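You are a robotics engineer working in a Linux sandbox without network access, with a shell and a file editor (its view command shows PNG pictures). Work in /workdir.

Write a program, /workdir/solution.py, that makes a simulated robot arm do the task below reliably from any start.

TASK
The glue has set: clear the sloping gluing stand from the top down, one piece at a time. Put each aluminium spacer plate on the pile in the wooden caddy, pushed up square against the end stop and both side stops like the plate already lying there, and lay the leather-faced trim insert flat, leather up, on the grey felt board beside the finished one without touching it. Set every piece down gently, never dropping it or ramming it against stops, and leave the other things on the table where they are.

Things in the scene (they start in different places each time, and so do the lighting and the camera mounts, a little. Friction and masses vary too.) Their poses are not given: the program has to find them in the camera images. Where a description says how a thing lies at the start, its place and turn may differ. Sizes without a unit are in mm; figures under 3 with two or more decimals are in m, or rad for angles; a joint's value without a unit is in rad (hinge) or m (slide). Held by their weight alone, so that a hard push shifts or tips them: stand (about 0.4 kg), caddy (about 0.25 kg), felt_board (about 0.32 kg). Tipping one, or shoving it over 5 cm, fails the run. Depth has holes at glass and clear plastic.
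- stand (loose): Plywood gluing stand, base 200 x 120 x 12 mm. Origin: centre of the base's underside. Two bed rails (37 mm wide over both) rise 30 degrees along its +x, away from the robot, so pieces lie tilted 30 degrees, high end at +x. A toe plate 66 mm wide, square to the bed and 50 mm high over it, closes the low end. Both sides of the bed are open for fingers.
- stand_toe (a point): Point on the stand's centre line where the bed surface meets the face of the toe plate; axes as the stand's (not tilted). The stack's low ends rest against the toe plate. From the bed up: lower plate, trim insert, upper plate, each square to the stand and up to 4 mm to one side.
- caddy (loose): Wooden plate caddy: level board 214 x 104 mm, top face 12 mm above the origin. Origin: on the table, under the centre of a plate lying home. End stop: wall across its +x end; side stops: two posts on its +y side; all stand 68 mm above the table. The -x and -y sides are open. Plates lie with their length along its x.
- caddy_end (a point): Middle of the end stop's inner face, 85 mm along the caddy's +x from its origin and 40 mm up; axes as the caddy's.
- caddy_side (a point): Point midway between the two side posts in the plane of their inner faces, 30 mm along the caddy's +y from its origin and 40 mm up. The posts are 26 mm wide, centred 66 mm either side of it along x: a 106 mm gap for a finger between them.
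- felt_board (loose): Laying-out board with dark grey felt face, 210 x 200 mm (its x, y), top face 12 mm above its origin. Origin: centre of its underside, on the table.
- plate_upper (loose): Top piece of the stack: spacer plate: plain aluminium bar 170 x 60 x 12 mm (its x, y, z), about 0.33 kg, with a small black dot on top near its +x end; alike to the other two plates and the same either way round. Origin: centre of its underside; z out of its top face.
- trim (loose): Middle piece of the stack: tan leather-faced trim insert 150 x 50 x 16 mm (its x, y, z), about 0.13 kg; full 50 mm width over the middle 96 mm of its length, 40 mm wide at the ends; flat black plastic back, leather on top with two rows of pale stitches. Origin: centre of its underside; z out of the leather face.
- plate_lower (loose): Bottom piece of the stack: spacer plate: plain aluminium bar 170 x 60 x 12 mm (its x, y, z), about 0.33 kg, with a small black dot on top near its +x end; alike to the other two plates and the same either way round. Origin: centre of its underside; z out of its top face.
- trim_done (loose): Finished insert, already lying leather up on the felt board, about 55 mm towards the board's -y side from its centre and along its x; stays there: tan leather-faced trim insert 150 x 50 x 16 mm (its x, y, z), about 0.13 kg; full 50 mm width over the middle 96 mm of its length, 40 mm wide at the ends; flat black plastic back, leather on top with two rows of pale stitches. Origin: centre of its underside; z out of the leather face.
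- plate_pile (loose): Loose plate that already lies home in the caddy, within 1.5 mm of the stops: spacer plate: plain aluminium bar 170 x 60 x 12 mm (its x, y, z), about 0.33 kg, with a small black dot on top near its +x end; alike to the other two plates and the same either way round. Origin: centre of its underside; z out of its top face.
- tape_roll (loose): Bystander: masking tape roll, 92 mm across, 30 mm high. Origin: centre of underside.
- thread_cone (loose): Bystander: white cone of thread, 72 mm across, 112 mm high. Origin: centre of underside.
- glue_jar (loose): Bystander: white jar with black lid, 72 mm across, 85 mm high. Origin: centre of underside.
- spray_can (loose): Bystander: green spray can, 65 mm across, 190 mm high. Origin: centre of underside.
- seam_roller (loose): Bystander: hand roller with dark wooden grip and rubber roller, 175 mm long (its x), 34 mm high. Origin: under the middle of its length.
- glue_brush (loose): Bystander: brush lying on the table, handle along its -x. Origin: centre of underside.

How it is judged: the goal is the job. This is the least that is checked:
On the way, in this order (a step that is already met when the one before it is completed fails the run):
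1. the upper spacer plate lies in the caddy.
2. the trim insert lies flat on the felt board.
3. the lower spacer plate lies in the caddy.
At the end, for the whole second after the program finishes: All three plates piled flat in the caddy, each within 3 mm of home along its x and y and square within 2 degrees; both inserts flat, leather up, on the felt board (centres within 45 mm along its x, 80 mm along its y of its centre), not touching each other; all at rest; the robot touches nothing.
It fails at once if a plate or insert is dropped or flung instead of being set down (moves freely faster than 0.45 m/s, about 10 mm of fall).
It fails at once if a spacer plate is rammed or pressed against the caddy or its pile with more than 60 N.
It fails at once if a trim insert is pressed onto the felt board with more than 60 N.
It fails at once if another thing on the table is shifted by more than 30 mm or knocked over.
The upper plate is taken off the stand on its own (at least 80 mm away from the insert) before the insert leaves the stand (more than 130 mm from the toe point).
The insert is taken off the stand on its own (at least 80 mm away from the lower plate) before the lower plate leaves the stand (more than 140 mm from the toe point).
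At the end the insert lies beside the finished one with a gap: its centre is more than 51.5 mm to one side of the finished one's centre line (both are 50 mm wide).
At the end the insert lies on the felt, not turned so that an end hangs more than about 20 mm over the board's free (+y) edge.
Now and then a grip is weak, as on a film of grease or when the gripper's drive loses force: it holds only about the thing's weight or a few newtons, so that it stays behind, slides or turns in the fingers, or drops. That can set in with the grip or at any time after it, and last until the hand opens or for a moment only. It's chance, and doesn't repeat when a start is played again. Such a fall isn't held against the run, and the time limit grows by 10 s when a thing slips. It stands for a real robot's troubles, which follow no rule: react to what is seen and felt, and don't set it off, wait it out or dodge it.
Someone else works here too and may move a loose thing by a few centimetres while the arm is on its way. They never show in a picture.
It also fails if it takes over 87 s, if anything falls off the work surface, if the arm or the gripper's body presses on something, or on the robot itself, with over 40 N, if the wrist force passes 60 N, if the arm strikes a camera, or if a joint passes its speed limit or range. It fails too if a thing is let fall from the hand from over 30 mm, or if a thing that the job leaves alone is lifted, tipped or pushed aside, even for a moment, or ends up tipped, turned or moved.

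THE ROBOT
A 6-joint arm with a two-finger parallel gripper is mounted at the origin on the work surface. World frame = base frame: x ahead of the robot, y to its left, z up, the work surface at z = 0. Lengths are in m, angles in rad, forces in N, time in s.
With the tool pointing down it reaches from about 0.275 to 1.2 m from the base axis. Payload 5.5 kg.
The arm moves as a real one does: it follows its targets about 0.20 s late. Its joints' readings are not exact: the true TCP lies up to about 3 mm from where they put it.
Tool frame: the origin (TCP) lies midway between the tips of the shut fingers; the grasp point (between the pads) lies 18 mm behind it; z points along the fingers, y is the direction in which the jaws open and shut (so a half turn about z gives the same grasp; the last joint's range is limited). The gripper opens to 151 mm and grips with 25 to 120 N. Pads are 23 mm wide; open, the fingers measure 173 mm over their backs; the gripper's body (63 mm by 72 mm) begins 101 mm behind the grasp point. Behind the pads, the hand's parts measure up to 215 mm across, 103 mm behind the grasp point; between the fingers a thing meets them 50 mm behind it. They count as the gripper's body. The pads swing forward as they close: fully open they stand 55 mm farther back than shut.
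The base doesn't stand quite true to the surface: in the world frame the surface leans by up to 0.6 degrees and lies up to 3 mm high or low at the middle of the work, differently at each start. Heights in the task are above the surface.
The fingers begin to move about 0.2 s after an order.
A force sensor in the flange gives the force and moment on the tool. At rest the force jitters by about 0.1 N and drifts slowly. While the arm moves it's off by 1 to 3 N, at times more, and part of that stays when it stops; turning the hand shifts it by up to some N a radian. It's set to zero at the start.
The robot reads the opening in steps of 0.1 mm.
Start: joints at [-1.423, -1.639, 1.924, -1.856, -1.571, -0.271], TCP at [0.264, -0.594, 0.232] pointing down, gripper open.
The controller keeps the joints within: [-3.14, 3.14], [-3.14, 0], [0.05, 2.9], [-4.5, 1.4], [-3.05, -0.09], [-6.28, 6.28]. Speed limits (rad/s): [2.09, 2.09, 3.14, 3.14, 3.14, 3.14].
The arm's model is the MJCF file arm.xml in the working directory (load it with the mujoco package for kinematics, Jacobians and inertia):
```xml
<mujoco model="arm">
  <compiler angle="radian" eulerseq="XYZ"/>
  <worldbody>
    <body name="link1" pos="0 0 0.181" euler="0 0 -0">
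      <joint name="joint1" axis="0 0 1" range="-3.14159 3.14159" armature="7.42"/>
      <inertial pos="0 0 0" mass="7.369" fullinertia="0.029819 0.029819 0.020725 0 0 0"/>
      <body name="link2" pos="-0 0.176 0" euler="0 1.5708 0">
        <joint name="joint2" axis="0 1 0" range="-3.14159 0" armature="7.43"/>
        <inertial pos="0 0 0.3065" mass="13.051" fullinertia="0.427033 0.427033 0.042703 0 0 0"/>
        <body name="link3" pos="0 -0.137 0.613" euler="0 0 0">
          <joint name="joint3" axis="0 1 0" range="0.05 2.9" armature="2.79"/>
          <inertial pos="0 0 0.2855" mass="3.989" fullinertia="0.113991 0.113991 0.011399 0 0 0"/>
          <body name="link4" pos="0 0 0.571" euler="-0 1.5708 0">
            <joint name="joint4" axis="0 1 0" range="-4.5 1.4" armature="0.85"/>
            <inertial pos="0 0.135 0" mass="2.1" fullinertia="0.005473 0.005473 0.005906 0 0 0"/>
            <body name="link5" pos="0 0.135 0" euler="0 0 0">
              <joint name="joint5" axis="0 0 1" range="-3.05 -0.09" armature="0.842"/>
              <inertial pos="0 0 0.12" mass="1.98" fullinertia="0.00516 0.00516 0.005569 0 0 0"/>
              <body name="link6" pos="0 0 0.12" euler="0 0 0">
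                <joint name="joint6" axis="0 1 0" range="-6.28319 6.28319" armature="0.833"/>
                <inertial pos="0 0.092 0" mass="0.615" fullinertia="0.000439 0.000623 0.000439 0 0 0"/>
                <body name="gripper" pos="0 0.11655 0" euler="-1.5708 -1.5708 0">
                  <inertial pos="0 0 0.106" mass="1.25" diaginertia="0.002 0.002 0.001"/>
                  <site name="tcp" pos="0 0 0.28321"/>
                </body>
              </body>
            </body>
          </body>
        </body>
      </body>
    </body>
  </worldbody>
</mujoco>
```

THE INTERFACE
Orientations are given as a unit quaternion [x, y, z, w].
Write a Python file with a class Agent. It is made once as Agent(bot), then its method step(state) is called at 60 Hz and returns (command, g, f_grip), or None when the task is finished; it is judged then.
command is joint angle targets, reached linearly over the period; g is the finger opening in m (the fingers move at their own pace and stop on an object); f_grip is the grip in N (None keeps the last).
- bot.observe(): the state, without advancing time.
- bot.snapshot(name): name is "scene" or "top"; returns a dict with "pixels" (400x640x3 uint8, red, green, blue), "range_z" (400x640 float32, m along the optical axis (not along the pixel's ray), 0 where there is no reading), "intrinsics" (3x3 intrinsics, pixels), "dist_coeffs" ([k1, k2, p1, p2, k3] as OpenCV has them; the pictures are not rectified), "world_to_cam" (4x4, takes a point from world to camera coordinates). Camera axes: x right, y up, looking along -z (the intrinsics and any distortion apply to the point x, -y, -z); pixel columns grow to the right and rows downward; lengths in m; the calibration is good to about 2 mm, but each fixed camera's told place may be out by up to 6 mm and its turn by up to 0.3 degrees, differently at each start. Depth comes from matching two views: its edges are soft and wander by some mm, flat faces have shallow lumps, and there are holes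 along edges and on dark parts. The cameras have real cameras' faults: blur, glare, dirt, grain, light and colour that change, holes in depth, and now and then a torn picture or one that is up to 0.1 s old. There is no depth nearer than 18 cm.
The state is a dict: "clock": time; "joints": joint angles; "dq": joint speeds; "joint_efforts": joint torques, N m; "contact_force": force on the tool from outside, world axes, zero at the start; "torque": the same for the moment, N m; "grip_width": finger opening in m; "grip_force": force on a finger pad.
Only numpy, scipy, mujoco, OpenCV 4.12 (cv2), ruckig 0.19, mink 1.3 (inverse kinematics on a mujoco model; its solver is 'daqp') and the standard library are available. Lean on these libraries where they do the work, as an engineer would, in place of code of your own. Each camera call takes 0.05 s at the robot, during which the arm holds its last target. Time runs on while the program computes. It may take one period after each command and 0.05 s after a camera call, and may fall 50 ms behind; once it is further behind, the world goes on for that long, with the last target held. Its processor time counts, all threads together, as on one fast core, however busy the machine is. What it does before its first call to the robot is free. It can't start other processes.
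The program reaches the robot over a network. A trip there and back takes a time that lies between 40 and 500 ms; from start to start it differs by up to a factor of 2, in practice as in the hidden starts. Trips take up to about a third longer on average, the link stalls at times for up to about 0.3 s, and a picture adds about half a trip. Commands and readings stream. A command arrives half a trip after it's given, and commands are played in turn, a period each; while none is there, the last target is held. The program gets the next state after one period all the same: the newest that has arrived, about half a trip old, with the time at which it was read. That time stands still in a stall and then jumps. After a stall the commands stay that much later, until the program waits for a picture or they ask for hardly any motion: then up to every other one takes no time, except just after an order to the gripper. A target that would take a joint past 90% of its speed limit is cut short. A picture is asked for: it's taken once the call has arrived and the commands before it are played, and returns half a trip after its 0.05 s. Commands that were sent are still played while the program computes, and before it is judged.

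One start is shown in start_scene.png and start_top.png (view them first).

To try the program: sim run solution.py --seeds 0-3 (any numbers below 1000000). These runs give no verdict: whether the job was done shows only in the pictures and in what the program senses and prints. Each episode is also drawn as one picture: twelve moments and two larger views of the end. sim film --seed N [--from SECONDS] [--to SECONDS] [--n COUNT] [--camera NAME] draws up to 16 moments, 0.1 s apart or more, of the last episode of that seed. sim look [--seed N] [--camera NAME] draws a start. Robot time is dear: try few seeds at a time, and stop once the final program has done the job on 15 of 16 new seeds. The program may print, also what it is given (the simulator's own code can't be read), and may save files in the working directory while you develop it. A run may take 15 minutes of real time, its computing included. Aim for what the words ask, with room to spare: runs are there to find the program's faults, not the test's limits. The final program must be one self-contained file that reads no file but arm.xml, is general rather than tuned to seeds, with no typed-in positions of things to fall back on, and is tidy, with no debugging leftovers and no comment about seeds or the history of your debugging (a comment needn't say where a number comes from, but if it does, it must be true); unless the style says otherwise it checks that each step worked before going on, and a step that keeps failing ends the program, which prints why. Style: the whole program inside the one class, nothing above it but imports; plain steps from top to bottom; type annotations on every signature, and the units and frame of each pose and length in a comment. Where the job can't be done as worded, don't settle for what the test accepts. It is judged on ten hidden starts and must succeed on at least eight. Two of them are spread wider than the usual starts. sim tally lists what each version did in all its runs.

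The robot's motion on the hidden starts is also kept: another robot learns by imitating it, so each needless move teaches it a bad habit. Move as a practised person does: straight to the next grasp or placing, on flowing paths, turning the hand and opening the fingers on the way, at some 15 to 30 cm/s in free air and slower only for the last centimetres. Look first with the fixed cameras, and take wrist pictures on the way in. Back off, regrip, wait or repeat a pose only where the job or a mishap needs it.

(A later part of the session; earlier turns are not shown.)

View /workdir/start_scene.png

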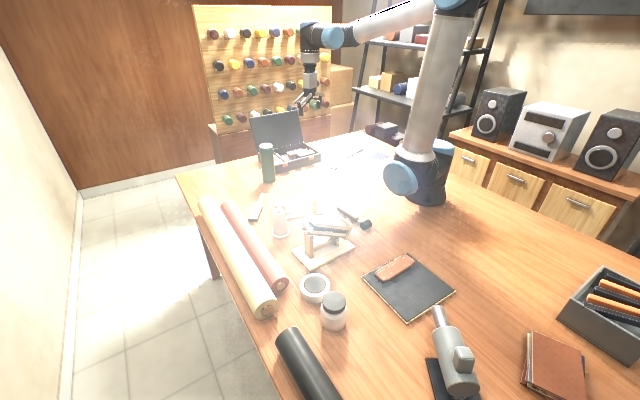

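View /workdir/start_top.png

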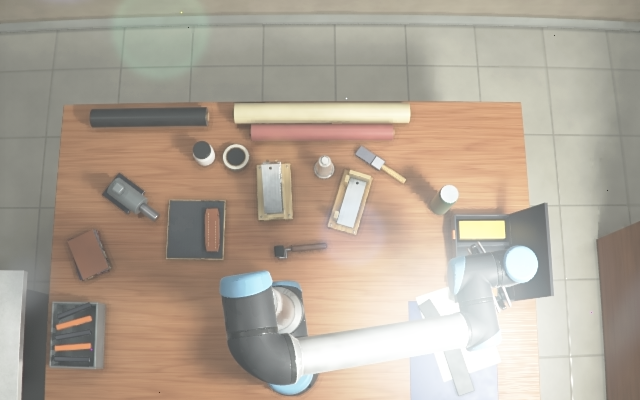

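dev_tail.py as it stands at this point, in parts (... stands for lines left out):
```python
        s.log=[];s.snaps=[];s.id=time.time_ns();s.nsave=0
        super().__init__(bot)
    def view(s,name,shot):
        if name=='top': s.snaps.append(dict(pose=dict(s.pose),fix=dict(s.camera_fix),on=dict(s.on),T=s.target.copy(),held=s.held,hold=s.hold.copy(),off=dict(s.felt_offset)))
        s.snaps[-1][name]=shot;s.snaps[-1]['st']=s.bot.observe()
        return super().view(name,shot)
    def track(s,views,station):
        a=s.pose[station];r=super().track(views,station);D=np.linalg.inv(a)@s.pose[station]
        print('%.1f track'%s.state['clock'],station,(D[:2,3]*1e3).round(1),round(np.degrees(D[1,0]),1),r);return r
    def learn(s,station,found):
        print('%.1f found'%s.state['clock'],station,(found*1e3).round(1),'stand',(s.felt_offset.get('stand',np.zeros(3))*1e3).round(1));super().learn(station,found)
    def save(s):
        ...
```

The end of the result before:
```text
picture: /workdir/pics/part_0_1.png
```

View /workdir/pics/part_0_1.png

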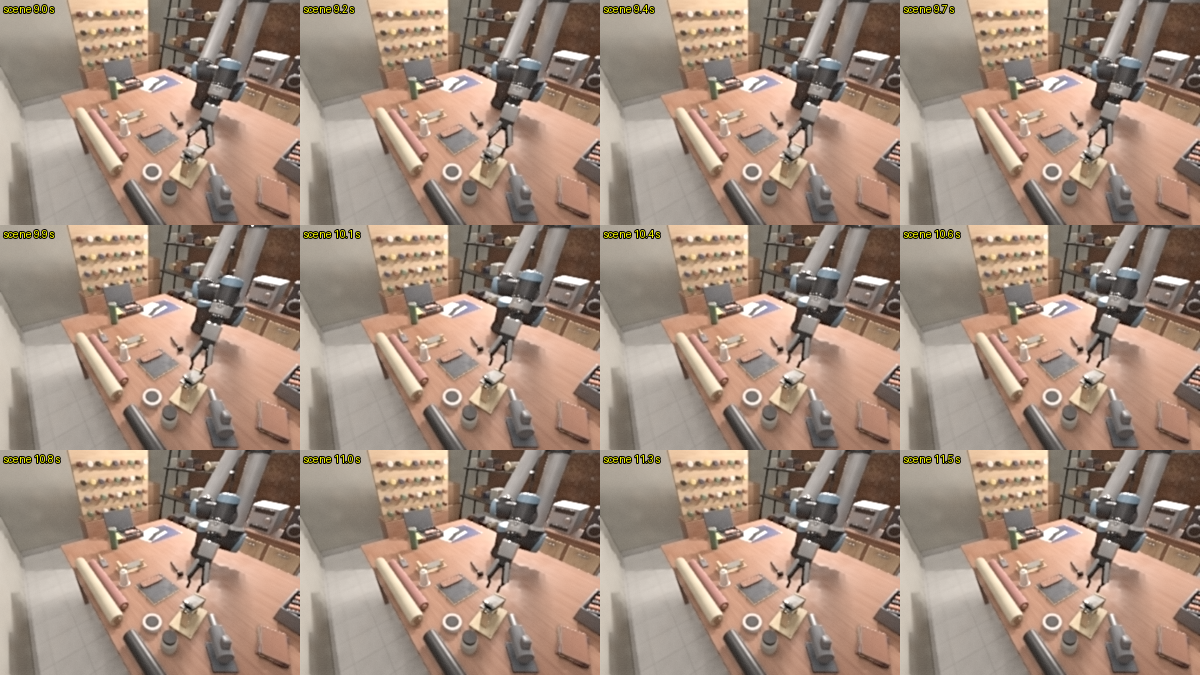

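```bash
cd /workdir; cat > t3.py <<'E'
from util import *
from multiprocessing import Pool
np.set_printoptions(precision=1,suppress=True,linewidth=200)
src=open('solution.py').read();D=[load(s) for s in range(16)]
def one(rep):
    s=src
    for a,b in rep: assert a in s;s=s.replace(a,b)
    ns={};exec(s,ns);o=[];sc=[]
    for d in D:
        a=ns['Agent'](Bot(d));a.survey();c=np.array([.5,0,.03]);vs=a.look()
        o.append(np.r_[np.ravel([(a.apply(a.camera_fix[n],c)-c)*1e3 for n in a.camera_fix]),np.mean([a.pose[n][2,3]*1e3 for n in("stand","caddy","felt")])])
        sc.append([a.search([v],['felt'],a.pose,a.freedoms(['felt'],np.eye(4),x=0),(1,)) for v in vs])
    return rep,np.mean(o,0),np.std(o,0),np.mean(sc,0)*100
F='box(0.210, 0.200, self.BOARD, frame())'
R=[[(F,f'box({.21-e}, {.2-e}, self.BOARD, frame())')]+[('0.6**2',f'{w}**2')] for e in(0,.003,.006,.009) for w in(.6,1.5)]
for r in Pool(4).map(one,R):print([x[1] for x in r[0]],*r[1:])
E
export OPENBLAS_NUM_THREADS=1; python t3.py
```

```text
['box(0.21, 0.2, self.BOARD, frame())', '0.6**2'] [ 4.2  3.5 -2.8 -1.2 -0.8 -2.8 -3.5] [4.  3.8 1.3 2.3 1.8 2.4 1.2] [20.7 18.5]
['box(0.21, 0.2, self.BOARD, frame())', '1.5**2'] [ 1.5  1.  -0.1 -0.3  0.2 -1.9 -1. ] [4.2 3.3 0.9 2.  1.4 1.6 0.8] [22.7 14.5]
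['box(0.207, 0.197, self.BOARD, frame())', '0.6**2'] [ 3.3  2.8 -2.2 -1.  -0.5 -2.5 -2.9] [4.3 3.9 1.4 2.2 1.7 2.5 1.2] [20.7 32.6]
['box(0.207, 0.197, self.BOARD, frame())', '1.5**2'] [ 1.2  0.8 -0.1 -0.2  0.2 -1.7 -0.8] [4.3 3.3 0.9 2.  1.4 1.7 0.8] [19.6 26.7]
['box(0.204, 0.194, self.BOARD, frame())', '0.6**2'] [ 2.3  1.8 -1.2 -0.6 -0.1 -2.2 -1.9] [4.7 4.  1.3 2.1 1.6 2.5 1.2] [39.4 34.2]
['box(0.204, 0.194, self.BOARD, frame())', '1.5**2'] [ 0.9  0.4  0.  -0.1  0.3 -1.5 -0.6] [4.3 3.3 0.9 2.  1.4 1.6 0.8] [37.6 31.9]
['box(0.20099999999999998, 0.191, self.BOARD, frame())', '0.6**2'] [ 1.3  0.7  0.1 -0.   0.1 -1.9 -0.8] [5.1 4.1 1.5 2.  1.6 2.7 1.3] [56.8 23. ]
['box(0.20099999999999998, 0.191, self.BOARD, frame())', '1.5**2'] [ 0.6  0.   0.3  0.1  0.4 -1.4 -0.4] [4.4 3.3 1.  1.9 1.3 1.5 0.8] [53.9 23.3]
```

```bash
cd /workdir; python - <<'E'
s=open('solution.py').read()
def rep(a,b):
    global s
    assert s.count(a)==1,(s.count(a),a);s=s.replace(a,b)
def between(a,b,new):
    global s
    i=s.index(a);j=s.index(b,i);s=s[:i]+new+s[j:]
rep('"felt": [box(0.210, 0.200, self.BOARD, frame())],','"felt": [box(0.202, 0.192, self.BOARD, frame())],  # the felt, inside the board\'s rim')
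rep("/ 0.6**2","/ self.EDGE_NOISE**2")
rep("    PIXEL_STEP = 0.5  # px, between samples across an edge\n","    PIXEL_STEP = 0.5  # px, between samples across an edge\n    EDGE_NOISE = 1.4  # px, doubt about where a piece of edge is seen\n")
rep('''    ORDER = ("upper", "trim", "lower")  # the stack, from the top down
''','''    GOAL = {"upper": "caddy", "trim": "felt", "lower": "caddy"}  # the stack, from the top down
    STATIONS = ("stand", "caddy", "felt")
''')
rep("    TRIES = 4  # per piece\n","    TRIES = 5  # per piece\n")
rep('# piece -> station, "hand" or "table"','# piece -> its station, "hand", "loose" or "lost"')
rep('''        self.hold = np.eye(4)  # pose of the held piece in the hand frame
''','''        self.hold = np.eye(4)  # pose of the held piece in the hand frame
        self.last_rest = ("stand", np.eye(4))  # what the held piece lay on, and its pose there
        self.unchecked: str | None = None  # piece that was put down and not yet seen there
        self.robot = np.zeros((0, 4))  # spheres covering the robot in the last pictures
        self.clutter = np.zeros(self.CELLS, np.float32)  # m, height map of the bystanders
        self.first_view: SimpleNamespace | None = None  # the top camera's, at the start
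''')
between("    def work(self)","    def close_on(",'''    def work(self) -> Iterator[None]:
        self.survey()
        failures = dict.fromkeys(self.GOAL, 0)
        while True:
            name = next((name for name, goal in self.GOAL.items() if self.on[name] != goal), None)
            try:
                if name is None:
                    yield from self.move([self.raised(self.target, 0.10)])
                    self.check_placed(self.look())
                    print("Done: both plates are home and the insert lies on the felt.")
                    return
                if self.on[name] == "lost":
                    yield from self.find(name)
                if self.on[name] != "hand":
                    yield from self.pick(name)
                yield from self.place(name)
            except RuntimeError as trouble:
                name = name or "lower"
                print(f"Trouble with the {name} piece: {trouble}")
                failures[name] += 1
                if failures[name] >= self.TRIES:
                    raise RuntimeError(f"the {name} piece failed {self.TRIES} times") from trouble
                if not self.held:
                    self.opening = self.size(name)[1] + 0.020
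                    yield from self.wait_for_opening(self.opening - 0.008)

    def pick(self, name: str) -> Iterator[None]:
        _, width, thickness = self.size(name)
        support = self.on[name]
        must_feel = support not in self.felt_offset
        along, wide = self.finger_room(name) if support == "loose" else (0.0, width + 0.028)
        narrow = width - 0.020  # m, opening at which the fingertips land on the piece
        self.hold = self.frame(-along, 0, self.pad_retreat(width) - self.TIP_GAP)

        # Go to just above the piece and see where it lies by now.
        yield from self.travel(self.raised(self.grasp_pose(name), 0.06), narrow if must_feel else wide)
        if support == "stand":
            views = self.look()
            self.check_placed(views)
            self.track(views, "stand")
            self.track_piece(views, name)

        # The first time, feel how high it lies: it is too thin to grip by sight alone.
        grasp = self.grasp_pose(name)
        if must_feel:
            depth = thickness - self.TIP_GAP + self.pad_retreat(width) - self.pad_retreat(narrow)
            top = grasp @ self.frame(z=depth)
            yield from self.move([self.raised(top, 0.012)], 0.15, guarded=True)
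            touched = yield from self.feel_down(0.030)
            rise = (np.linalg.inv(top) @ touched)[2, 3]
            grasp = grasp @ self.frame(z=rise)
            if support == "stand":
                self.felt_offset["stand"] = np.array([0.0, 0.0, rise])
            self.opening = wide
            yield from self.wait_for_opening(width + 0.010)

        yield from self.move([grasp], 0.12, guarded=True)
        yield from self.close_on(name)

    def place(self, name: str) -> Iterator[None]:
        station = self.GOAL[name]
        # m, kept from the stops on the way down; less once they have been felt.
        gap = 0.0 if station == "felt" else 0.007 if station in self.felt_offset else 0.012
        short = self.frame(-gap, -gap, 0.012)  # in the frame of the piece at home

        # Carry it to just above its place; see whether that has moved and how the piece is held.
        hover = self.home(name) @ short
        hover[2, 3] = self.pose[station][2, 3] + self.STOPS + 0.020
        yield from self.travel(hover @ np.linalg.inv(self.hold), self.opening)
        views = self.look()
        self.check_grip()
        self.track_held(views)
        self.track(views, station)

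        # Down beside the stops, over against them, and down onto the pile.
        home = self.home(name)
        start = home @ short @ np.linalg.inv(self.hold)
        above = self.raised(start, hover[2, 3] - (home @ short)[2, 3])
        found = np.zeros(3)  # m, where home was felt, in the frame of the expected home
        try:
            yield from self.move([above, start], 0.12, guarded=True)
            if station == "caddy":
                found[:2] = (yield from self.feel_stops(home, gap + 0.025)) - gap
            touched = yield from self.feel_down(0.030)
        except RuntimeError:
            self.felt_offset.pop(station, None)
            raise
        found[2] = (np.linalg.inv(home) @ touched @ self.hold)[2, 3]
        self.learn(station, found)

        self.pose[name] = self.home(name) @ self.frame(*-self.felt_offset[station])
        self.on[name], self.unchecked, self.held = station, name, None
        self.opening = self.size(name)[1] + 0.016
        yield from self.wait_for_opening(self.size(name)[1] + 0.008)

    def find(self, name: str) -> Iterator[None]:
        """Swings the arm out of the cameras' way and looks for a piece that has fallen."""
        spot = self.pose.pop(name)
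        aside = self.frame(yaw=-0.42) @ self.frame(*spot[:2, 3], 0.26, yaw=self.heading(self.target))
        if self.behind_robot(self.first_view, spot[None, :3, 3]).any() or self.target[2, 3] < 0.25:
            yield from self.travel(aside, self.opening)
        views = self.look()
        for station in self.STATIONS:
            self.track(views, station)
        score, pose = self.locate(views, name, spot[:2, 3])
        if score < 0.15:
            self.pose[name] = spot
            raise RuntimeError("it cannot be found")
        if pose[:3, 0] @ self.target[:3, 0] < 0:
            pose = pose @ self.frame(yaw=np.pi)
        self.pose[name] = pose
        if name == "trim" and self.redness(views[0], "trim") < 0.4 * self.redness(views[0], "done"):
            raise RuntimeError("it lies leather down")
        self.on[name] = "loose"

''')
between("    def close_on(","    def learn(",'''    def close_on(self, name: str) -> Iterator[None]:
        width = self.size(name)[1]
        for _ in range(int(1.6 / self.DT)):
            self.opening = max(self.opening - 0.06 * self.DT, width - 0.018)
            yield
            if self.state["grip_force"] > 0.7 * self.GRIP:
                break
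        self.opening = width - 0.018
        if abs(self.state["grip_width"] - width) > 0.007:
            self.on[name] = "lost"
            raise RuntimeError("it is not between the fingers")
        if self.state["grip_force"] < 0.5 * self.GRIP:
            raise RuntimeError("the grip is weak")
        self.last_rest = (self.on[name], self.pose[name])
        self.held, self.on[name] = name, "hand"

    def finger_room(self, name: str) -> tuple[float, float]:
        """Grip point along a fallen piece's x and opening (m) that leave the fingers most room."""
        width = self.size(name)[1]
        others = {other: pose for other, pose in self.pose.items() if other != name}
        choices = []
        for along in (0.0, -0.012, 0.012, -0.024, 0.024):
            for spare in (0.028, 0.020, 0.012):
                y = (width + spare) / 2 + np.array([0.0, 0.007, 0.014, 0.030])
                z = np.array([0.003, 0.003, 0.003, 0.070])  # fingertips and knuckles, piece frame
                outline = [(along + x, side * a, b) for x in (-0.014, 0, 0.014) for side in (-1, 1) for a, b in zip(y, z)]
                points = self.apply(self.pose[name], np.array(outline))
                blocked = (self.surface(others, points) > points[:, 2]).sum()
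                choices.append((blocked + 10 * (abs(along) - spare), along, width + spare))
        return min(choices)[1:]

''')
rep('''            self.felt_offset["stand"][1] = found[1]
            self.felt_offset["felt"] = np.array([0.0, 0.0, found[2]])
''','''            self.side_offset = float(np.clip(found[1], -0.008, 0.008))
''')
rep('''        offset = self.felt_offset.get(self.on[name], np.zeros(3))
        return self.pose[name] @ self.frame(*offset) @ np.linalg.inv(self.hold)
''','''        offset = self.felt_offset.get(self.on[name], np.zeros(3))
        return self.frame(y=self.side_offset) @ self.pose[name] @ self.frame(*offset) @ np.linalg.inv(self.hold)
''')
rep("        self.held: str | None = None\n","        self.side_offset = 0.0  # m, along the world's y: felt minus seen, at the side stops\n        self.held: str | None = None\n")
rep('''            beside = (np.linalg.inv(self.pose["felt"]) @ self.pose["done"])[1, 3] + self.BESIDE
            station, spot = "felt", self.frame(y=beside, z=self.BOARD)
''','''            beside = (np.linalg.inv(self.pose["felt"]) @ self.pose["done"])[1, 3] + self.BESIDE
            station, spot = "felt", self.frame(y=min(beside, 0.06), z=self.BOARD)
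''')
between("    def check_grip(","    def settle(",'''    def check_grip(self) -> None:
        """Notices that the held piece is gone, and notes where to look for it."""
        name = self.held
        if name is None or self.state["grip_width"] > self.size(name)[1] - 0.009:
            return
        support, rest = self.last_rest
        spot = self.hand_pose() @ self.hold
        stayed = support == "stand" and np.linalg.norm((spot - rest)[:3, 3] * [4, 4, 1]) < 0.05
        self.on[name], self.pose[name] = ("stand", rest) if stayed else ("lost", spot)
        self.held = None
        raise RuntimeError("it slipped out of the fingers")

''')
rep("def feel_down(self, distance: float, force: float)","def feel_down(self, distance: float)")
rep('until it is carried with `force`; returns','by at most `distance` (m) until it touches; returns')
rep("rest[2] > force:","rest[2] > 2.5:")
between("    def move(self","    def travel(",'''    def move(self, goals: Sequence[np.ndarray], speed: float = SPEED, guarded: bool = False) -> Iterator[None]:
        """Moves through the goals; if guarded, an unexpected push from below ends the move."""
        rest = self.wrench()[2]
        for _ in self.follow(self.path(goals, speed), self.opening):
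            if guarded and self.wrench()[2] - rest > 15.0:
                self.target = self.raised(self.hand_pose(), 0.004)
                yield
                raise RuntimeError("something is in the way")
            yield

''')
rep('''        ground = self.obstacle_map()
''','''        if np.linalg.norm((goal - self.target)[:2, 3]) < 0.03 and self.target[2, 3] > goal[2, 3] - 0.02:
            self.opening = opening
            yield from self.move([goal])
            return
        ground = self.obstacle_map()
''')
rep('''        for name, pose in self.pose.items():
            points = self.apply(pose, self.shape[name].edges.reshape(-1, 3))
''','''        for name in self.pose.keys() - {self.held}:
            points = self.apply(self.pose[name], self.shape[name].edges.reshape(-1, 3))
''')
between("    def survey(","    def members(",'''    def survey(self) -> None:
        """Finds the three stations and maps the bystanders."""
        for _ in range(3):
            self.camera_fix = {name: np.eye(4) for name in self.camera_fix}
            views = self.look()
            summed = sum(self.height_sums(view) for view in views)
            height = np.where(summed[..., 1] > 0.5, summed[..., 0] / (summed[..., 1] + 1e-3), 0)
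            self.find_stations(views[0], height, summed[..., 1] > 0.5)
            self.align_cameras(views)
            if all(self.contrast(views, self.members(station), self.pose) > 0.14 for station in self.STATIONS):
                break
        else:
            raise RuntimeError("the stand, the caddy and the felt board cannot all be seen")
        self.first_view = views[0]
        for station in ("stand", "caddy"):
            local = self.apply(np.linalg.inv(self.pose[station]), self.grid(0.0))
            height[(abs(local[:, :2]) < [0.115, 0.06]).all(1).reshape(self.CELLS)] = 0
        self.clutter = cv2.dilate(1.1 * height, np.ones((5, 5), np.uint8))

    def find_stations(self, top: SimpleNamespace, height: np.ndarray, measured: np.ndarray) -> None:
        """Matches templates on table maps, and lets the top picture's edges choose among the matches."""
        grid = self.grid(self.BOARD)
        pixels = self.project(top, grid).astype(np.float32).reshape(*self.CELLS, 2)
        brightness = 1.3 * np.log(cv2.remap(top.rgb[..., 0], pixels, None, cv2.INTER_LINEAR) + 10)
        in_sight = ~self.behind_robot(top, grid).reshape(self.CELLS)
        for station, image, valid in (
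            ("stand", height, in_sight & measured),
            ("caddy", height, in_sight & measured),
            ("felt", brightness, in_sight & (height < 0.05)),
        ):
            fits = []
            for likeness, guess in self.candidates(station, image, valid):
                poses = self.group(station, guess)
                free = self.freedoms(list(poses), guess, x=0.021, y=0.018, yaw=0.12)
                fits.append((likeness + 1.5 * self.search([top], list(poses), poses, free, (15, 13, 9)), poses))
            poses = max(fits, key=lambda fit: fit[0])[1]
            self.refine([top], list(poses), poses, self.freedoms(list(poses), poses[station], x=0.01, y=0.01, yaw=0.1))
            self.pose.update(poses)
            self.on.update({name: station for name in poses if name != station})

    def align_cameras(self, views: Sequence[SimpleNamespace]) -> None:
        """Adjusts the cameras, the table's lean and all poses together until the pictures agree."""
        names = list(self.pose)
        middle = self.frame(*np.mean([self.pose[station][:3, 3] for station in self.STATIONS], axis=0))
        free = self.freedoms(names, middle, z=0.002, roll=0.005, pitch=0.005)
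        for view in views:
            mount = np.linalg.inv(view.told)
            aim = self.freedoms([view.name], mount, roll=0.025, pitch=0.025)
            if view.name == "scene":  # first bring it roughly onto the top camera's result
                self.search([view], names, self.pose, aim, (31, 31))
            for way in aim:
                way.span = 0.002
            free += aim + self.freedoms([view.name], mount, x=0.0025, y=0.0025, z=0.0025, yaw=0.002)
        for station in self.STATIONS:
            free += self.freedoms(self.members(station), self.pose[station], x=0.02, y=0.02, yaw=0.1)
        for name in self.GOAL:
            free += self.freedoms([name], self.pose[name], y=0.0025)
        free += self.freedoms(["done"], self.pose["done"], x=0.005, y=0.005, yaw=0.04)
        self.refine(views, names, self.pose, free, (1.5, 1.2, 1.0, 0.8))

    def track(self, views: Sequence[SimpleNamespace], station: str) -> None:
        """Follows a station, and what lies on it, in case someone has moved it."""
        names, stayed, moved = self.members(station), dict(self.pose), dict(self.pose)
        score = self.slide(views, names, stayed, 0.004, 0.02, 5)
        self.slide(views, names, moved, 0.051, 0.2, 27)
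        if self.slide(views, names, moved, 0.010, 0.06, 9) > score + 0.06:
            self.pose.update(moved)
        self.refine(views, names, self.pose, self.freedoms(names, self.pose[station], x=0.004, y=0.004, yaw=0.02))

    def track_piece(self, views: Sequence[SimpleNamespace], name: str) -> None:
        """Follows a piece on the stand, which may have been dragged or have fallen back askew."""
        stayed, moved = dict(self.pose), dict(self.pose)
        score = self.slide(views, [name], stayed, 0.003, 0.02, 5)
        if self.slide(views, [name], moved, 0.018, 0.2, 19) > score + 0.08:
            self.pose.update(moved)
        self.refine(views, [name], self.pose, self.freedoms([name], self.pose[name], x=0.001, y=0.004, yaw=0.02))

    def track_held(self, views: Sequence[SimpleNamespace]) -> None:
        """Finds out whether the held piece has turned between the pads."""
        fits = []
        for pitch in np.radians([0, -8, 8, -16, 16, -24, 24, -32, 32, -40, 40]):
            poses = {**self.pose, self.held: self.target @ self.frame(pitch=pitch) @ self.hold}
            free = self.freedoms([self.held], poses[self.held], x=0.009, z=0.008, pitch=0.07 if pitch else 0.02)
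            fits.append((self.search(views[1:], [self.held], poses, free, (7, 9, 5)), pitch + free[2].amount))
            if fits[0][0] > 0.35:
                return
        score, pitch = max(fits)
        if score > fits[0][0] + 0.15:
            self.hold = self.frame(pitch=pitch) @ self.hold
            self.pose[self.held] = self.target @ self.hold

    def check_placed(self, views: Sequence[SimpleNamespace]) -> None:
        """Makes sure that the piece last put down has stayed there."""
        name, self.unchecked = self.unchecked, None
        if name is None:
            return
        self.track(views, self.on[name])
        stayed, moved = dict(self.pose), dict(self.pose)
        score = self.slide(views, [name], stayed, 0.012 if name == "trim" else 0.004, 0.035, 9)
        if self.slide(views, [name], moved, 0.024, 0.2, 19) > score + 0.15:
            self.on[name] = "lost"
            raise RuntimeError(f"the {name} piece has not stayed in its place")
        if name == "trim":
            self.pose.update(stayed)

    def locate(self, views: Sequence[SimpleNamespace], name: str, spot: np.ndarray) -> tuple[float, np.ndarray]:
        """Best score and pose for a piece that fell near `spot` (m, world x, y)."""
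        top, scene = views
        _, _, thickness = self.size(name)
        cloud = self.levelled_cloud(scene)
        cloud = cloud[np.linalg.norm(cloud[:, :2] - spot, axis=1) < 0.35]
        cloud[:, 2] += self.table_height()
        guesses = [self.last_rest[1], self.home(name)]
        for outline in self.new_outlines(top, name, spot):
            guesses += self.rest_poses(top, cloud, name, outline)

        fits = [(0.0, np.eye(4))]
        for guess in guesses:
            poses = {**self.pose, name: guess}
            self.slide(views, [name], poses, 0.015, 0.15, 13)
            self.refine(views, [name], poses, self.freedoms([name], poses[name], x=0.004, y=0.004, yaw=0.05))
            pose = poses[name]
            offsets = [(np.linalg.inv(pose) @ other)[:3, 3] for other in self.pose.values()]
            if any((abs(offset) < [0.03, 0.02, 0.007]).all() for offset in offsets):
                continue  # that is another piece
            local = self.apply(np.linalg.inv(pose), cloud)
            off_face = local[(abs(local[:, :2]) < [0.065, 0.018]).all(1), 2] - thickness
            on_face = (abs(off_face) < 0.006).sum() / (len(off_face) + 20)
            fits.append((self.contrast(views, [name], poses) + 0.25 * on_face, pose))
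        return max(fits, key=lambda fit: fit[0])

    def new_outlines(self, top: SimpleNamespace, name: str, spot: np.ndarray) -> list[np.ndarray]:
        """Poses of outlines of the piece's size that the top camera did not see at the start."""
        cell, count = 0.003, 180  # m; cells along each side of the searched square
        xy = spot + (np.indices((count, count)).reshape(2, -1).T - count // 2) * cell
        points = np.c_[xy, np.full(len(xy), 0.03)]
        pixels = self.project(top, points).astype(np.float32).reshape(count, count, 2)
        fields = []  # edges as complex numbers: strength, and twice the normal's angle
        for view in (self.first_view, top):
            image = cv2.GaussianBlur(cv2.remap(view.rgb, pixels, None, cv2.INTER_LINEAR), (0, 0), 0.8)
            field = ((np.gradient(image, axis=0) + 1j * np.gradient(image, axis=1)) ** 2).sum(2)
            fields.append(field / (cv2.dilate(abs(field), np.ones((3, 3))) + 12 * np.median(abs(field)) + 1))
        field = fields[1] * (1 - cv2.dilate(abs(fields[0]), np.ones((2, 2))))
        field[self.behind_robot(top, points).reshape(count, count)] = 0

        yaws, scores = np.radians(np.arange(-90, 90, 4)), []
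        for yaw in yaws:
            edges = self.apply(self.frame(yaw=yaw), self.shape[name].edges)[..., :2] / cell + 32
            along = (edges[:, 1] - edges[:, 0]) @ [1, 1j]
            marks = np.rint(np.linspace(edges[:, 0], edges[:, 1], 8)).astype(int)
            kernel = np.zeros((65, 65), complex)
            kernel[marks[..., 0], marks[..., 1]] = -((along / abs(along)) ** 2)
            scores.append(sum(cv2.filter2D(part(field).astype(np.float32), -1, part(kernel).astype(np.float32),
                                           borderType=cv2.BORDER_CONSTANT) for part in (np.real, np.imag)))
        return [self.frame(*xy[i * count + j], 0.03, yaws[k])
                for score, k, i, j in self.peaks(np.array(scores), 4) if score > 0.6 * np.max(scores)]

    def rest_poses(self, top: SimpleNamespace, cloud: np.ndarray, name: str, outline: np.ndarray) -> list[np.ndarray]:
        """Poses that give this outline from above: lying level, and sloping as the depth points do."""
        length, width, thickness = self.size(name)
        eye = np.linalg.inv(self.extrinsics(top))[:3, 3]
        face = np.array([(x, y, 0) for x in np.linspace(-0.4, 0.4, 9) * length for y in (-0.3 * width, 0, 0.3 * width)])
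        level = np.median(self.surface(self.pose, self.apply(outline, face))) + thickness
        planes = [np.array([0.0, 0.0, level])]  # z = a x + b y + c of the top face, world frame

        # Depth points inside the outline, as the top camera would see them.
        flattened = eye + (cloud - eye) * ((outline[2, 3] - eye[2]) / (cloud[:, 2:] - eye[2]))
        local = self.apply(np.linalg.inv(outline), flattened)
        inside = cloud[(abs(local[:, :2]) < [0.44 * length, 0.38 * width]).all(1)]
        if len(inside) > 25:
            basis, z = np.c_[inside[:, :2], np.ones(len(inside))], inside[:, 2]
            triples = np.random.default_rng(0).integers(len(z), size=(300, 3))
            trials = (np.linalg.pinv(basis[triples]) @ z[triples, None])[..., 0]
            errors = z - trials @ basis.T
            votes = ((abs(errors) < 0.004).sum(1) - (errors > 0.008).sum(1)) * (np.hypot(*trials.T[:2]) < 1)
            near = abs(errors[votes.argmax()]) < 0.006
            planes.append(np.linalg.lstsq(basis[near], z[near], rcond=None)[0])

        poses = []
        for a, b, c in planes:
            normal = np.array([-a, -b, 1.0])
            rays = self.apply(outline, np.array([[0, 0, 0], [0.05, 0, 0]])) - eye
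            centre, ahead = eye + rays * ((c - normal @ eye) / (rays @ normal))[:, None]
            pose = self.frame(*centre)
            pose[:3, :3] = Rotation.align_vectors([normal, ahead - centre], [[0, 0, 1], [1, 0, 0]], [np.inf, 1])[0].as_matrix()
            yaw, pitch, roll = Rotation.from_matrix(pose[:3, :3]).as_euler("ZYX")
            # Slopes as small as the depth's lumps are taken for none.
            pose = self.frame(*centre, yaw, pitch * (abs(pitch) > 0.05), roll * (abs(roll) > 0.11))
            poses.append(pose @ self.frame(z=-thickness))
        return poses

    def redness(self, view: SimpleNamespace, name: str) -> float:
        """Median red value on an insert's upper face."""
        face = np.array([(x, y, self.INSERT[2]) for x in np.linspace(-0.05, 0.05, 9) for y in (-0.008, 0.008)])
        u, v = np.rint(self.project(view, self.apply(self.pose[name], face))).astype(int).T
        return float(np.median(view.rgb[v, u, 0]))

    def table_height(self) -> float:
        return float(np.mean([self.pose[station][2, 3] for station in self.STATIONS]))

    def surface(self, poses: dict, points: np.ndarray) -> np.ndarray:
        """World z (m) of the highest model, or else the table, at each world point's x, y."""
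        enter, leave = self.crossings(poses, points * [1, 1, 0], np.array([[0.0, 0.0, 1.0]]))
        return np.where(leave > enter, leave, self.table_height()).max(0)

''')
between("    def height_sums(","    def candidates(",'''    def levelled_cloud(self, view: SimpleNamespace) -> np.ndarray:
        """Depth points over the mapped area: world x, y and height above the table (m)."""
        if view.name not in self.rays:
            pixels = np.indices(view.depth.shape, np.float32)[::-1].reshape(2, -1).T
            rays = cv2.undistortPoints(pixels[:, None], view.matrix, view.distortion)[:, 0]
            self.rays[view.name] = np.c_[rays, np.ones(len(rays), np.float32)]
        points = self.apply(np.linalg.inv(self.extrinsics(view)), self.rays[view.name] * view.depth.reshape(-1, 1))
        index = (points[:, :2] - self.CORNER) / self.CELL
        points = points[((index > 0) & (index < self.CELLS)).all(1) & (points[:, 2] > -0.06) & (points[:, 2] < 0.225)]
        basis, z = np.c_[points[:, :2], np.ones(len(points))], points[:, 2]
        table = np.array([0, 0, np.median(z)])
        for band in (0.025, 0.015, 0.010):
            near = np.flatnonzero(abs(z - basis @ table) < band)[::7]
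            table = np.linalg.lstsq(basis[near], z[near], rcond=None)[0]
        return np.c_[points[:, :2], z - basis @ table]

    def height_sums(self, view: SimpleNamespace) -> np.ndarray:
        """Per map cell, the sum of the depth points' heights (m), and their number."""
        points = self.levelled_cloud(view)
        flat = np.ravel_multi_index(self.cells(points).T, self.CELLS)
        sums = [np.bincount(flat, w, np.prod(self.CELLS)).reshape(self.CELLS) for w in (points[:, 2], None)]
        return cv2.GaussianBlur(np.dstack(sums).astype(np.float32), (0, 0), 0.7)

''')
between("        best, turn, found = np.max(scores","    # ------------------------------------------------------------- edge fitting",'''        return [(likeness, self.frame(*(self.CORNER + self.CELL * np.array([i, j])), yaw=self.YAWS[k]))
                for likeness, k, i, j in self.peaks(np.array(scores), 4)]

    @staticmethod
    def peaks(scores: np.ndarray, count: int) -> list[tuple[float, int, int, int]]:
        """The highest separate peaks in a stack of maps: value, layer, row, column."""
        best, found = scores.max(0), []
        for _ in range(count):
            i, j = map(int, np.unravel_index(best.argmax(), best.shape))
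            found.append((float(best[i, j]), int(scores[:, i, j].argmax()), i, j))
            cv2.circle(best, (j, i), 5, -1, -1)
        return found

''')
rep('''    def refine(self,''','''    def slide(self, views: Sequence[SimpleNamespace], names: Sequence[str], poses: dict,
              reach: float, turn: float, count: int) -> float:
        """Searches in the first thing's own plane, `reach` (m) and `turn` (rad) to either side."""
        free = self.freedoms(names, poses[names[0]], x=reach, y=reach, yaw=turn)
        return self.search(views, names, poses, free, (count, count, 3 + 2 * int(turn / 0.04)))

    def contrast(self, views: Sequence[SimpleNamespace], names: Sequence[str], poses: dict) -> float:
        """Mean edge contrast of things as they are posed."""
        return self.search(views, names, poses, self.freedoms(names, np.eye(4), x=0.0), (1,))

    def refine(self,''')
rep('for station in ("stand", "caddy", "felt")}','for station in self.STATIONS}')
rep('''    def raised(self''','''    @staticmethod
    def heading(pose: np.ndarray) -> float:
        """Angle (rad) of a pose's x axis about the world's z."""
        return float(np.arctan2(pose[1, 0], pose[0, 0]))

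    def raised(self''')
open('solution.py','w').write(s)
s=open('dev_tail.py').read()
s=s.replace("    def learn(","""    def slide(s,views,names,poses,reach,turn,count):
        r=super().slide(views,names,poses,reach,turn,count);s.sl.append(round(r,2));return r
    def track_piece(s,views,n):
        s.sl=[];a=s.pose[n];super().track_piece(views,n);D=np.linalg.inv(a)@s.pose[n];print('   piece',n,(D[:2,3]*1e3).round(1),round(np.degrees(D[1,0]),1),s.sl)
    def check_placed(s,views):
        n=s.unchecked
        try: super().check_placed(views)
        finally:
            if n:print('   placed',n,s.sl[-2:])
    def track_held(s,views):
        a=s.hold;super().track_held(views)
        if a is not s.hold: print('HOLD',s.hold.round(3))
    def locate(s,views,n,spot):
        r=super().locate(views,n,spot);print('%.1f LOCATE'%s.state['clock'],n,spot.round(3),round(r[0],2),r[1][:3,3].round(3),Rotation.from_matrix(r[1][:3,:3]).as_euler('ZYX',degrees=True).round(1));return r
    def learn(""").replace("s.log=[];","s.sl=[];s.log=[];").replace("a=s.pose[station];r=","s.sl=[];a=s.pose[station];r=").replace("1),r);return r\n    def slide","1),s.sl);return r\n    def slide").replace("hold=s.hold.copy(),","hold=s.hold.copy(),rest=s.last_rest,")
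open('dev_tail.py','w').write(s)
E
export OPENBLAS_NUM_THREADS=1; cat > t1.py <<'E'
from util import *;from solution import Agent
import time
np.set_printoptions(precision=2,suppress=True,linewidth=200)
for s in range(16):
    d=load(s);o=[]
    for i in(0,1):
        a=Agent(Bot(d,i));t=time.time();a.survey();t=time.time()-t;vs=a.look()
        o.append(np.r_[[xyr(a.pose[n]) for n in('stand','caddy','felt')]].ravel())
    print(s,round(t,2),abs(o[1]-o[0]).max().round(1),np.array([[a.contrast([v],a.members(n),a.pose) for v in vs] for n in a.STATIONS]).ravel(),(np.linalg.inv(a.pose['felt'])@a.pose['done'])[:2,3]*1e3)
E
python t1.py; ./go.sh 5-8
```

```text
0 0.73 0.1 [0.37 0.32 0.58 0.34 0.56 0.34] [ -1.46 -48.8 ]
1 0.76 0.0 [0.45 0.34 0.54 0.33 0.58 0.4 ] [  4.03 -54.86]
2 0.87 0.1 [0.35 0.24 0.52 0.36 0.32 0.24] [  6.27 -47.17]
3 0.87 0.2 [0.39 0.3  0.57 0.39 0.56 0.41] [  1.85 -56.3 ]
4 0.82 0.0 [0.46 0.37 0.5  0.37 0.52 0.24] [  0.95 -54.14]
5 0.75 0.3 [0.54 0.31 0.53 0.26 0.46 0.3 ] [  6.87 -59.54]
6 0.85 0.4 [0.34 0.4  0.65 0.33 0.44 0.29] [ -6.24 -51.68]
7 0.85 0.1 [0.44 0.32 0.61 0.38 0.6  0.31] [  0.55 -55.96]
8 0.8 0.1 [0.45 0.33 0.63 0.33 0.54 0.43] [  3.48 -56.97]
9 0.79 0.3 [0.38 0.3  0.48 0.41 0.55 0.4 ] [ -1.21 -57.49]
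10 0.75 0.1 [0.44 0.37 0.57 0.38 0.66 0.31] [ -2.49 -58.27]
11 0.82 0.1 [0.4  0.32 0.46 0.25 0.51 0.44] [  1.4  -59.46]
12 0.83 0.6 [0.4  0.24 0.59 0.22 0.57 0.28] [  4.58 -54.77]
13 0.9 0.2 [0.42 0.34 0.55 0.39 0.51 0.37] [  7.99 -61.71]
14 0.89 0.6 [0.54 0.25 0.45 0.23 0.63 0.28] [ -5.65 -50.77]
15 0.76 0.3 [0.4  0.32 0.64 0.29 0.6  0.25] [  2.98 -59.17]
seed 5: ran (39.76 s, 0.81 s of it while the program computed)
  peaks (forces smoothed over 0.04 s; joint_speed as a share of its limit): {'wrist_N': 58.33, 'joint_speed': 0.46}
    3.4 track stand [0.6 0.1] -0.2 [0.38, 0.4, 0.38]
       piece upper [-0.1  0.7] -0.1 [0.37, 0.38]
    10.4 track caddy [ 0.1 -0.7] 0.1 [0.28, 0.29, 0.28]
    14.8 found caddy [1.9 4.2 0.4] stand [ 0.   0.  -2.2]
    17.6 track caddy [2.6 3.4] 0.3 [0.36, 0.36, 0.36]
       placed upper [0.34, 0.32]
    17.6 track stand [1.1 0.2] -0.0 [0.33, 0.33, 0.34]
       piece trim [-0.   2.9] 0.1 [0.31, 0.34]
    22.6 track felt [-0.3  0.7] -0.1 [0.31, 0.27, 0.29]
    25.2 found felt [0.  0.  2.9] stand [ 0.   0.  -2.2]
    29.1 track felt [-0.1 -1.6] 0.1 [0.31, 0.32, 0.31]
       placed trim [0.39, 0.4]
    29.1 track stand [ 0.7 -0.9] -0.0 [0.36, 0.34, 0.34]
       piece lower [-0.2  1.1] 0.0 [0.31, 0.31]
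    33.0 track caddy [ 0.4 -0.5] -0.1 [0.22, 0.22, 0.2]
    36.7 found caddy [ 0.3 -1.4  0.4] stand [ 0.   0.  -2.2]
    38.4 track caddy [2.8 0.5] 0.1 [0.18, 0.19, 0.19]
       placed lower [0.19, 0.27]
    Done: both plates are home and the insert lies on the felt.
seed 6: ran (40.05 s, 0.9 s of it while the program computed)
  peaks (forces smoothed over 0.04 s; joint_speed as a share of its limit): {'wrist_N': 21.41, 'joint_speed': 0.38}
    3.1 track stand [ 0. -0.] 0.1 [0.36, 0.38, 0.36]
       piece upper [0.  0.6] 0.1 [0.36, 0.38]
    9.5 track caddy [-0.1 -0.5] 0.1 [0.26, 0.26, 0.26]
    13.9 found caddy [1.3 4.7 2.3] stand [0.  0.  1.9]
    16.7 track caddy [3.  3.8] -0.1 [0.45, 0.47, 0.48]
       placed upper [0.52, 0.52]
    16.7 track stand [0.9 0.1] 0.4 [0.33, 0.35, 0.33]
       piece trim [-0.2 -1.3] -0.1 [0.31, 0.32]
    22.5 track felt [0.4 0.6] -0.1 [0.28, 0.28, 0.3]
    25.1 found felt [0. 0. 3.] stand [0.  0.  1.9]
    29.4 track felt [-0.8 -1.5] 0.3 [0.33, 0.28, 0.33]
       placed trim [0.33, 0.36]
    29.4 track stand [0.8 0. ] 0.2 [0.36, 0.37, 0.36]
       piece lower [-0.  2.] -0.0 [0.36, 0.38]
    33.2 track caddy [ 0.1 -0.2] 0.0 [0.26, 0.28, 0.26]
    37.0 found caddy [ 0.7 -2.4  0.3] stand [0.  0.  1.9]
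    38.6 track caddy [3.1 1.3] 0.1 [0.27, 0.27, 0.27]
       placed lower [0.33, 0.33]
    Done: both plates are home and the insert lies on the felt.
seed 7: ran (43.42 s, 0.76 s of it while the program computed)
  peaks (forces smoothed over 0.04 s; joint_speed as a share of its limit): {'wrist_N': 20.25, 'joint_speed': 0.47}
    2.8 track stand [-0.6  0. ] -0.1 [0.39, 0.41, 0.39]
       piece upper [-0.1  0.3] 0.0 [0.29, 0.32]
    10.7 track caddy [-0.5 -0.1] -0.0 [0.39, 0.41, 0.39]
    15.1 found caddy [4.8 1.8 3.3] stand [ 0.  0. -3.]
    18.6 track caddy [4.2 2.1] 0.3 [0.42, 0.43, 0.44]
       placed upper [0.47, 0.48]
    18.6 track stand [ 0.8 -0.3] -0.2 [0.34, 0.36, 0.34]
       piece trim [0.2 6. ] -1.8 [0.26, 0.39]
    22.7 track felt [-0.  -0.2] -0.2 [0.36, 0.34, 0.36]
    25.3 found felt [0.  0.  2.5] stand [ 0.  0. -3.]
    28.2 track felt [-0.3 -0.7] 0.4 [0.4, 0.41, 0.4]
       placed trim [0.38, 0.43]
    28.2 track stand [ 0.3 -0.3] 0.0 [0.38, 0.39, 0.38]
       piece lower [-0.1  0.6] -0.0 [0.27, 0.27]
    Trouble with the lower piece: it slipped out of the fingers
    32.0 track stand [0.7 0.3] 0.2 [0.33, 0.33, 0.33]
       piece lower [-0.1  1.7] 0.0 [0.27, 0.28]
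    37.0 track caddy [-0.5  0.3] -0.2 [0.36, 0.38, 0.36]
    40.5 found caddy [-1.4 -0.   0.3] stand [ 0.  0. -3.]
    42.0 track caddy [2.8 1.9] 0.4 [0.33, 0.34, 0.34]
       placed lower [0.41, 0.4]
    Done: both plates are home and the insert lies on the felt.
seed 8: ran (39.65 s, 0.87 s of it while the program computed)
  peaks (forces smoothed over 0.04 s; joint_speed as a share of its limit): {'wrist_N': 20.73, 'joint_speed': 0.45}
    3.0 track stand [-0.2  0. ] 0.1 [0.35, 0.37, 0.35]
       piece upper [ 0.1 -0.1] 0.1 [0.29, 0.3]
    9.6 track caddy [-0.6 -0.9] 0.2 [0.3, 0.31, 0.3]
    14.4 found caddy [2.2 4.1 0.5] stand [ 0.   0.  -0.8]
    17.1 track caddy [3.4 3.2] -0.2 [0.48, 0.49, 0.46]
       placed upper [0.52, 0.53]
    17.1 track stand [ 0.1 -0.3] -0.2 [0.36, 0.37, 0.36]
       piece trim [-0.1 -3.1] -0.2 [0.34, 0.39]
    22.7 track felt [0.3 0.1] -0.0 [0.43, 0.44, 0.43]
    25.4 found felt [0.  0.  1.5] stand [ 0.   0.  -0.8]
    29.6 track felt [ 0.2 -1. ] -0.1 [0.4, 0.41, 0.4]
       placed trim [0.32, 0.37]
    29.6 track stand [ 0.3 -0.1] -0.0 [0.38, 0.39, 0.38]
       piece lower [ 0.1 -0.1] -0.1 [0.37, 0.38]
    33.3 track caddy [-0.5 -0.5] 0.2 [0.25, 0.25, 0.25]
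    36.8 found caddy [-0.2 -1.9  0.5] stand [ 0.   0.  -0.8]
    38.2 track caddy [1.7 0.4] 0.3 [0.29, 0.29, 0.26]
       placed lower [0.28, 0.27]
    Done: both plates are home and the insert lies on the felt.
4 run
```

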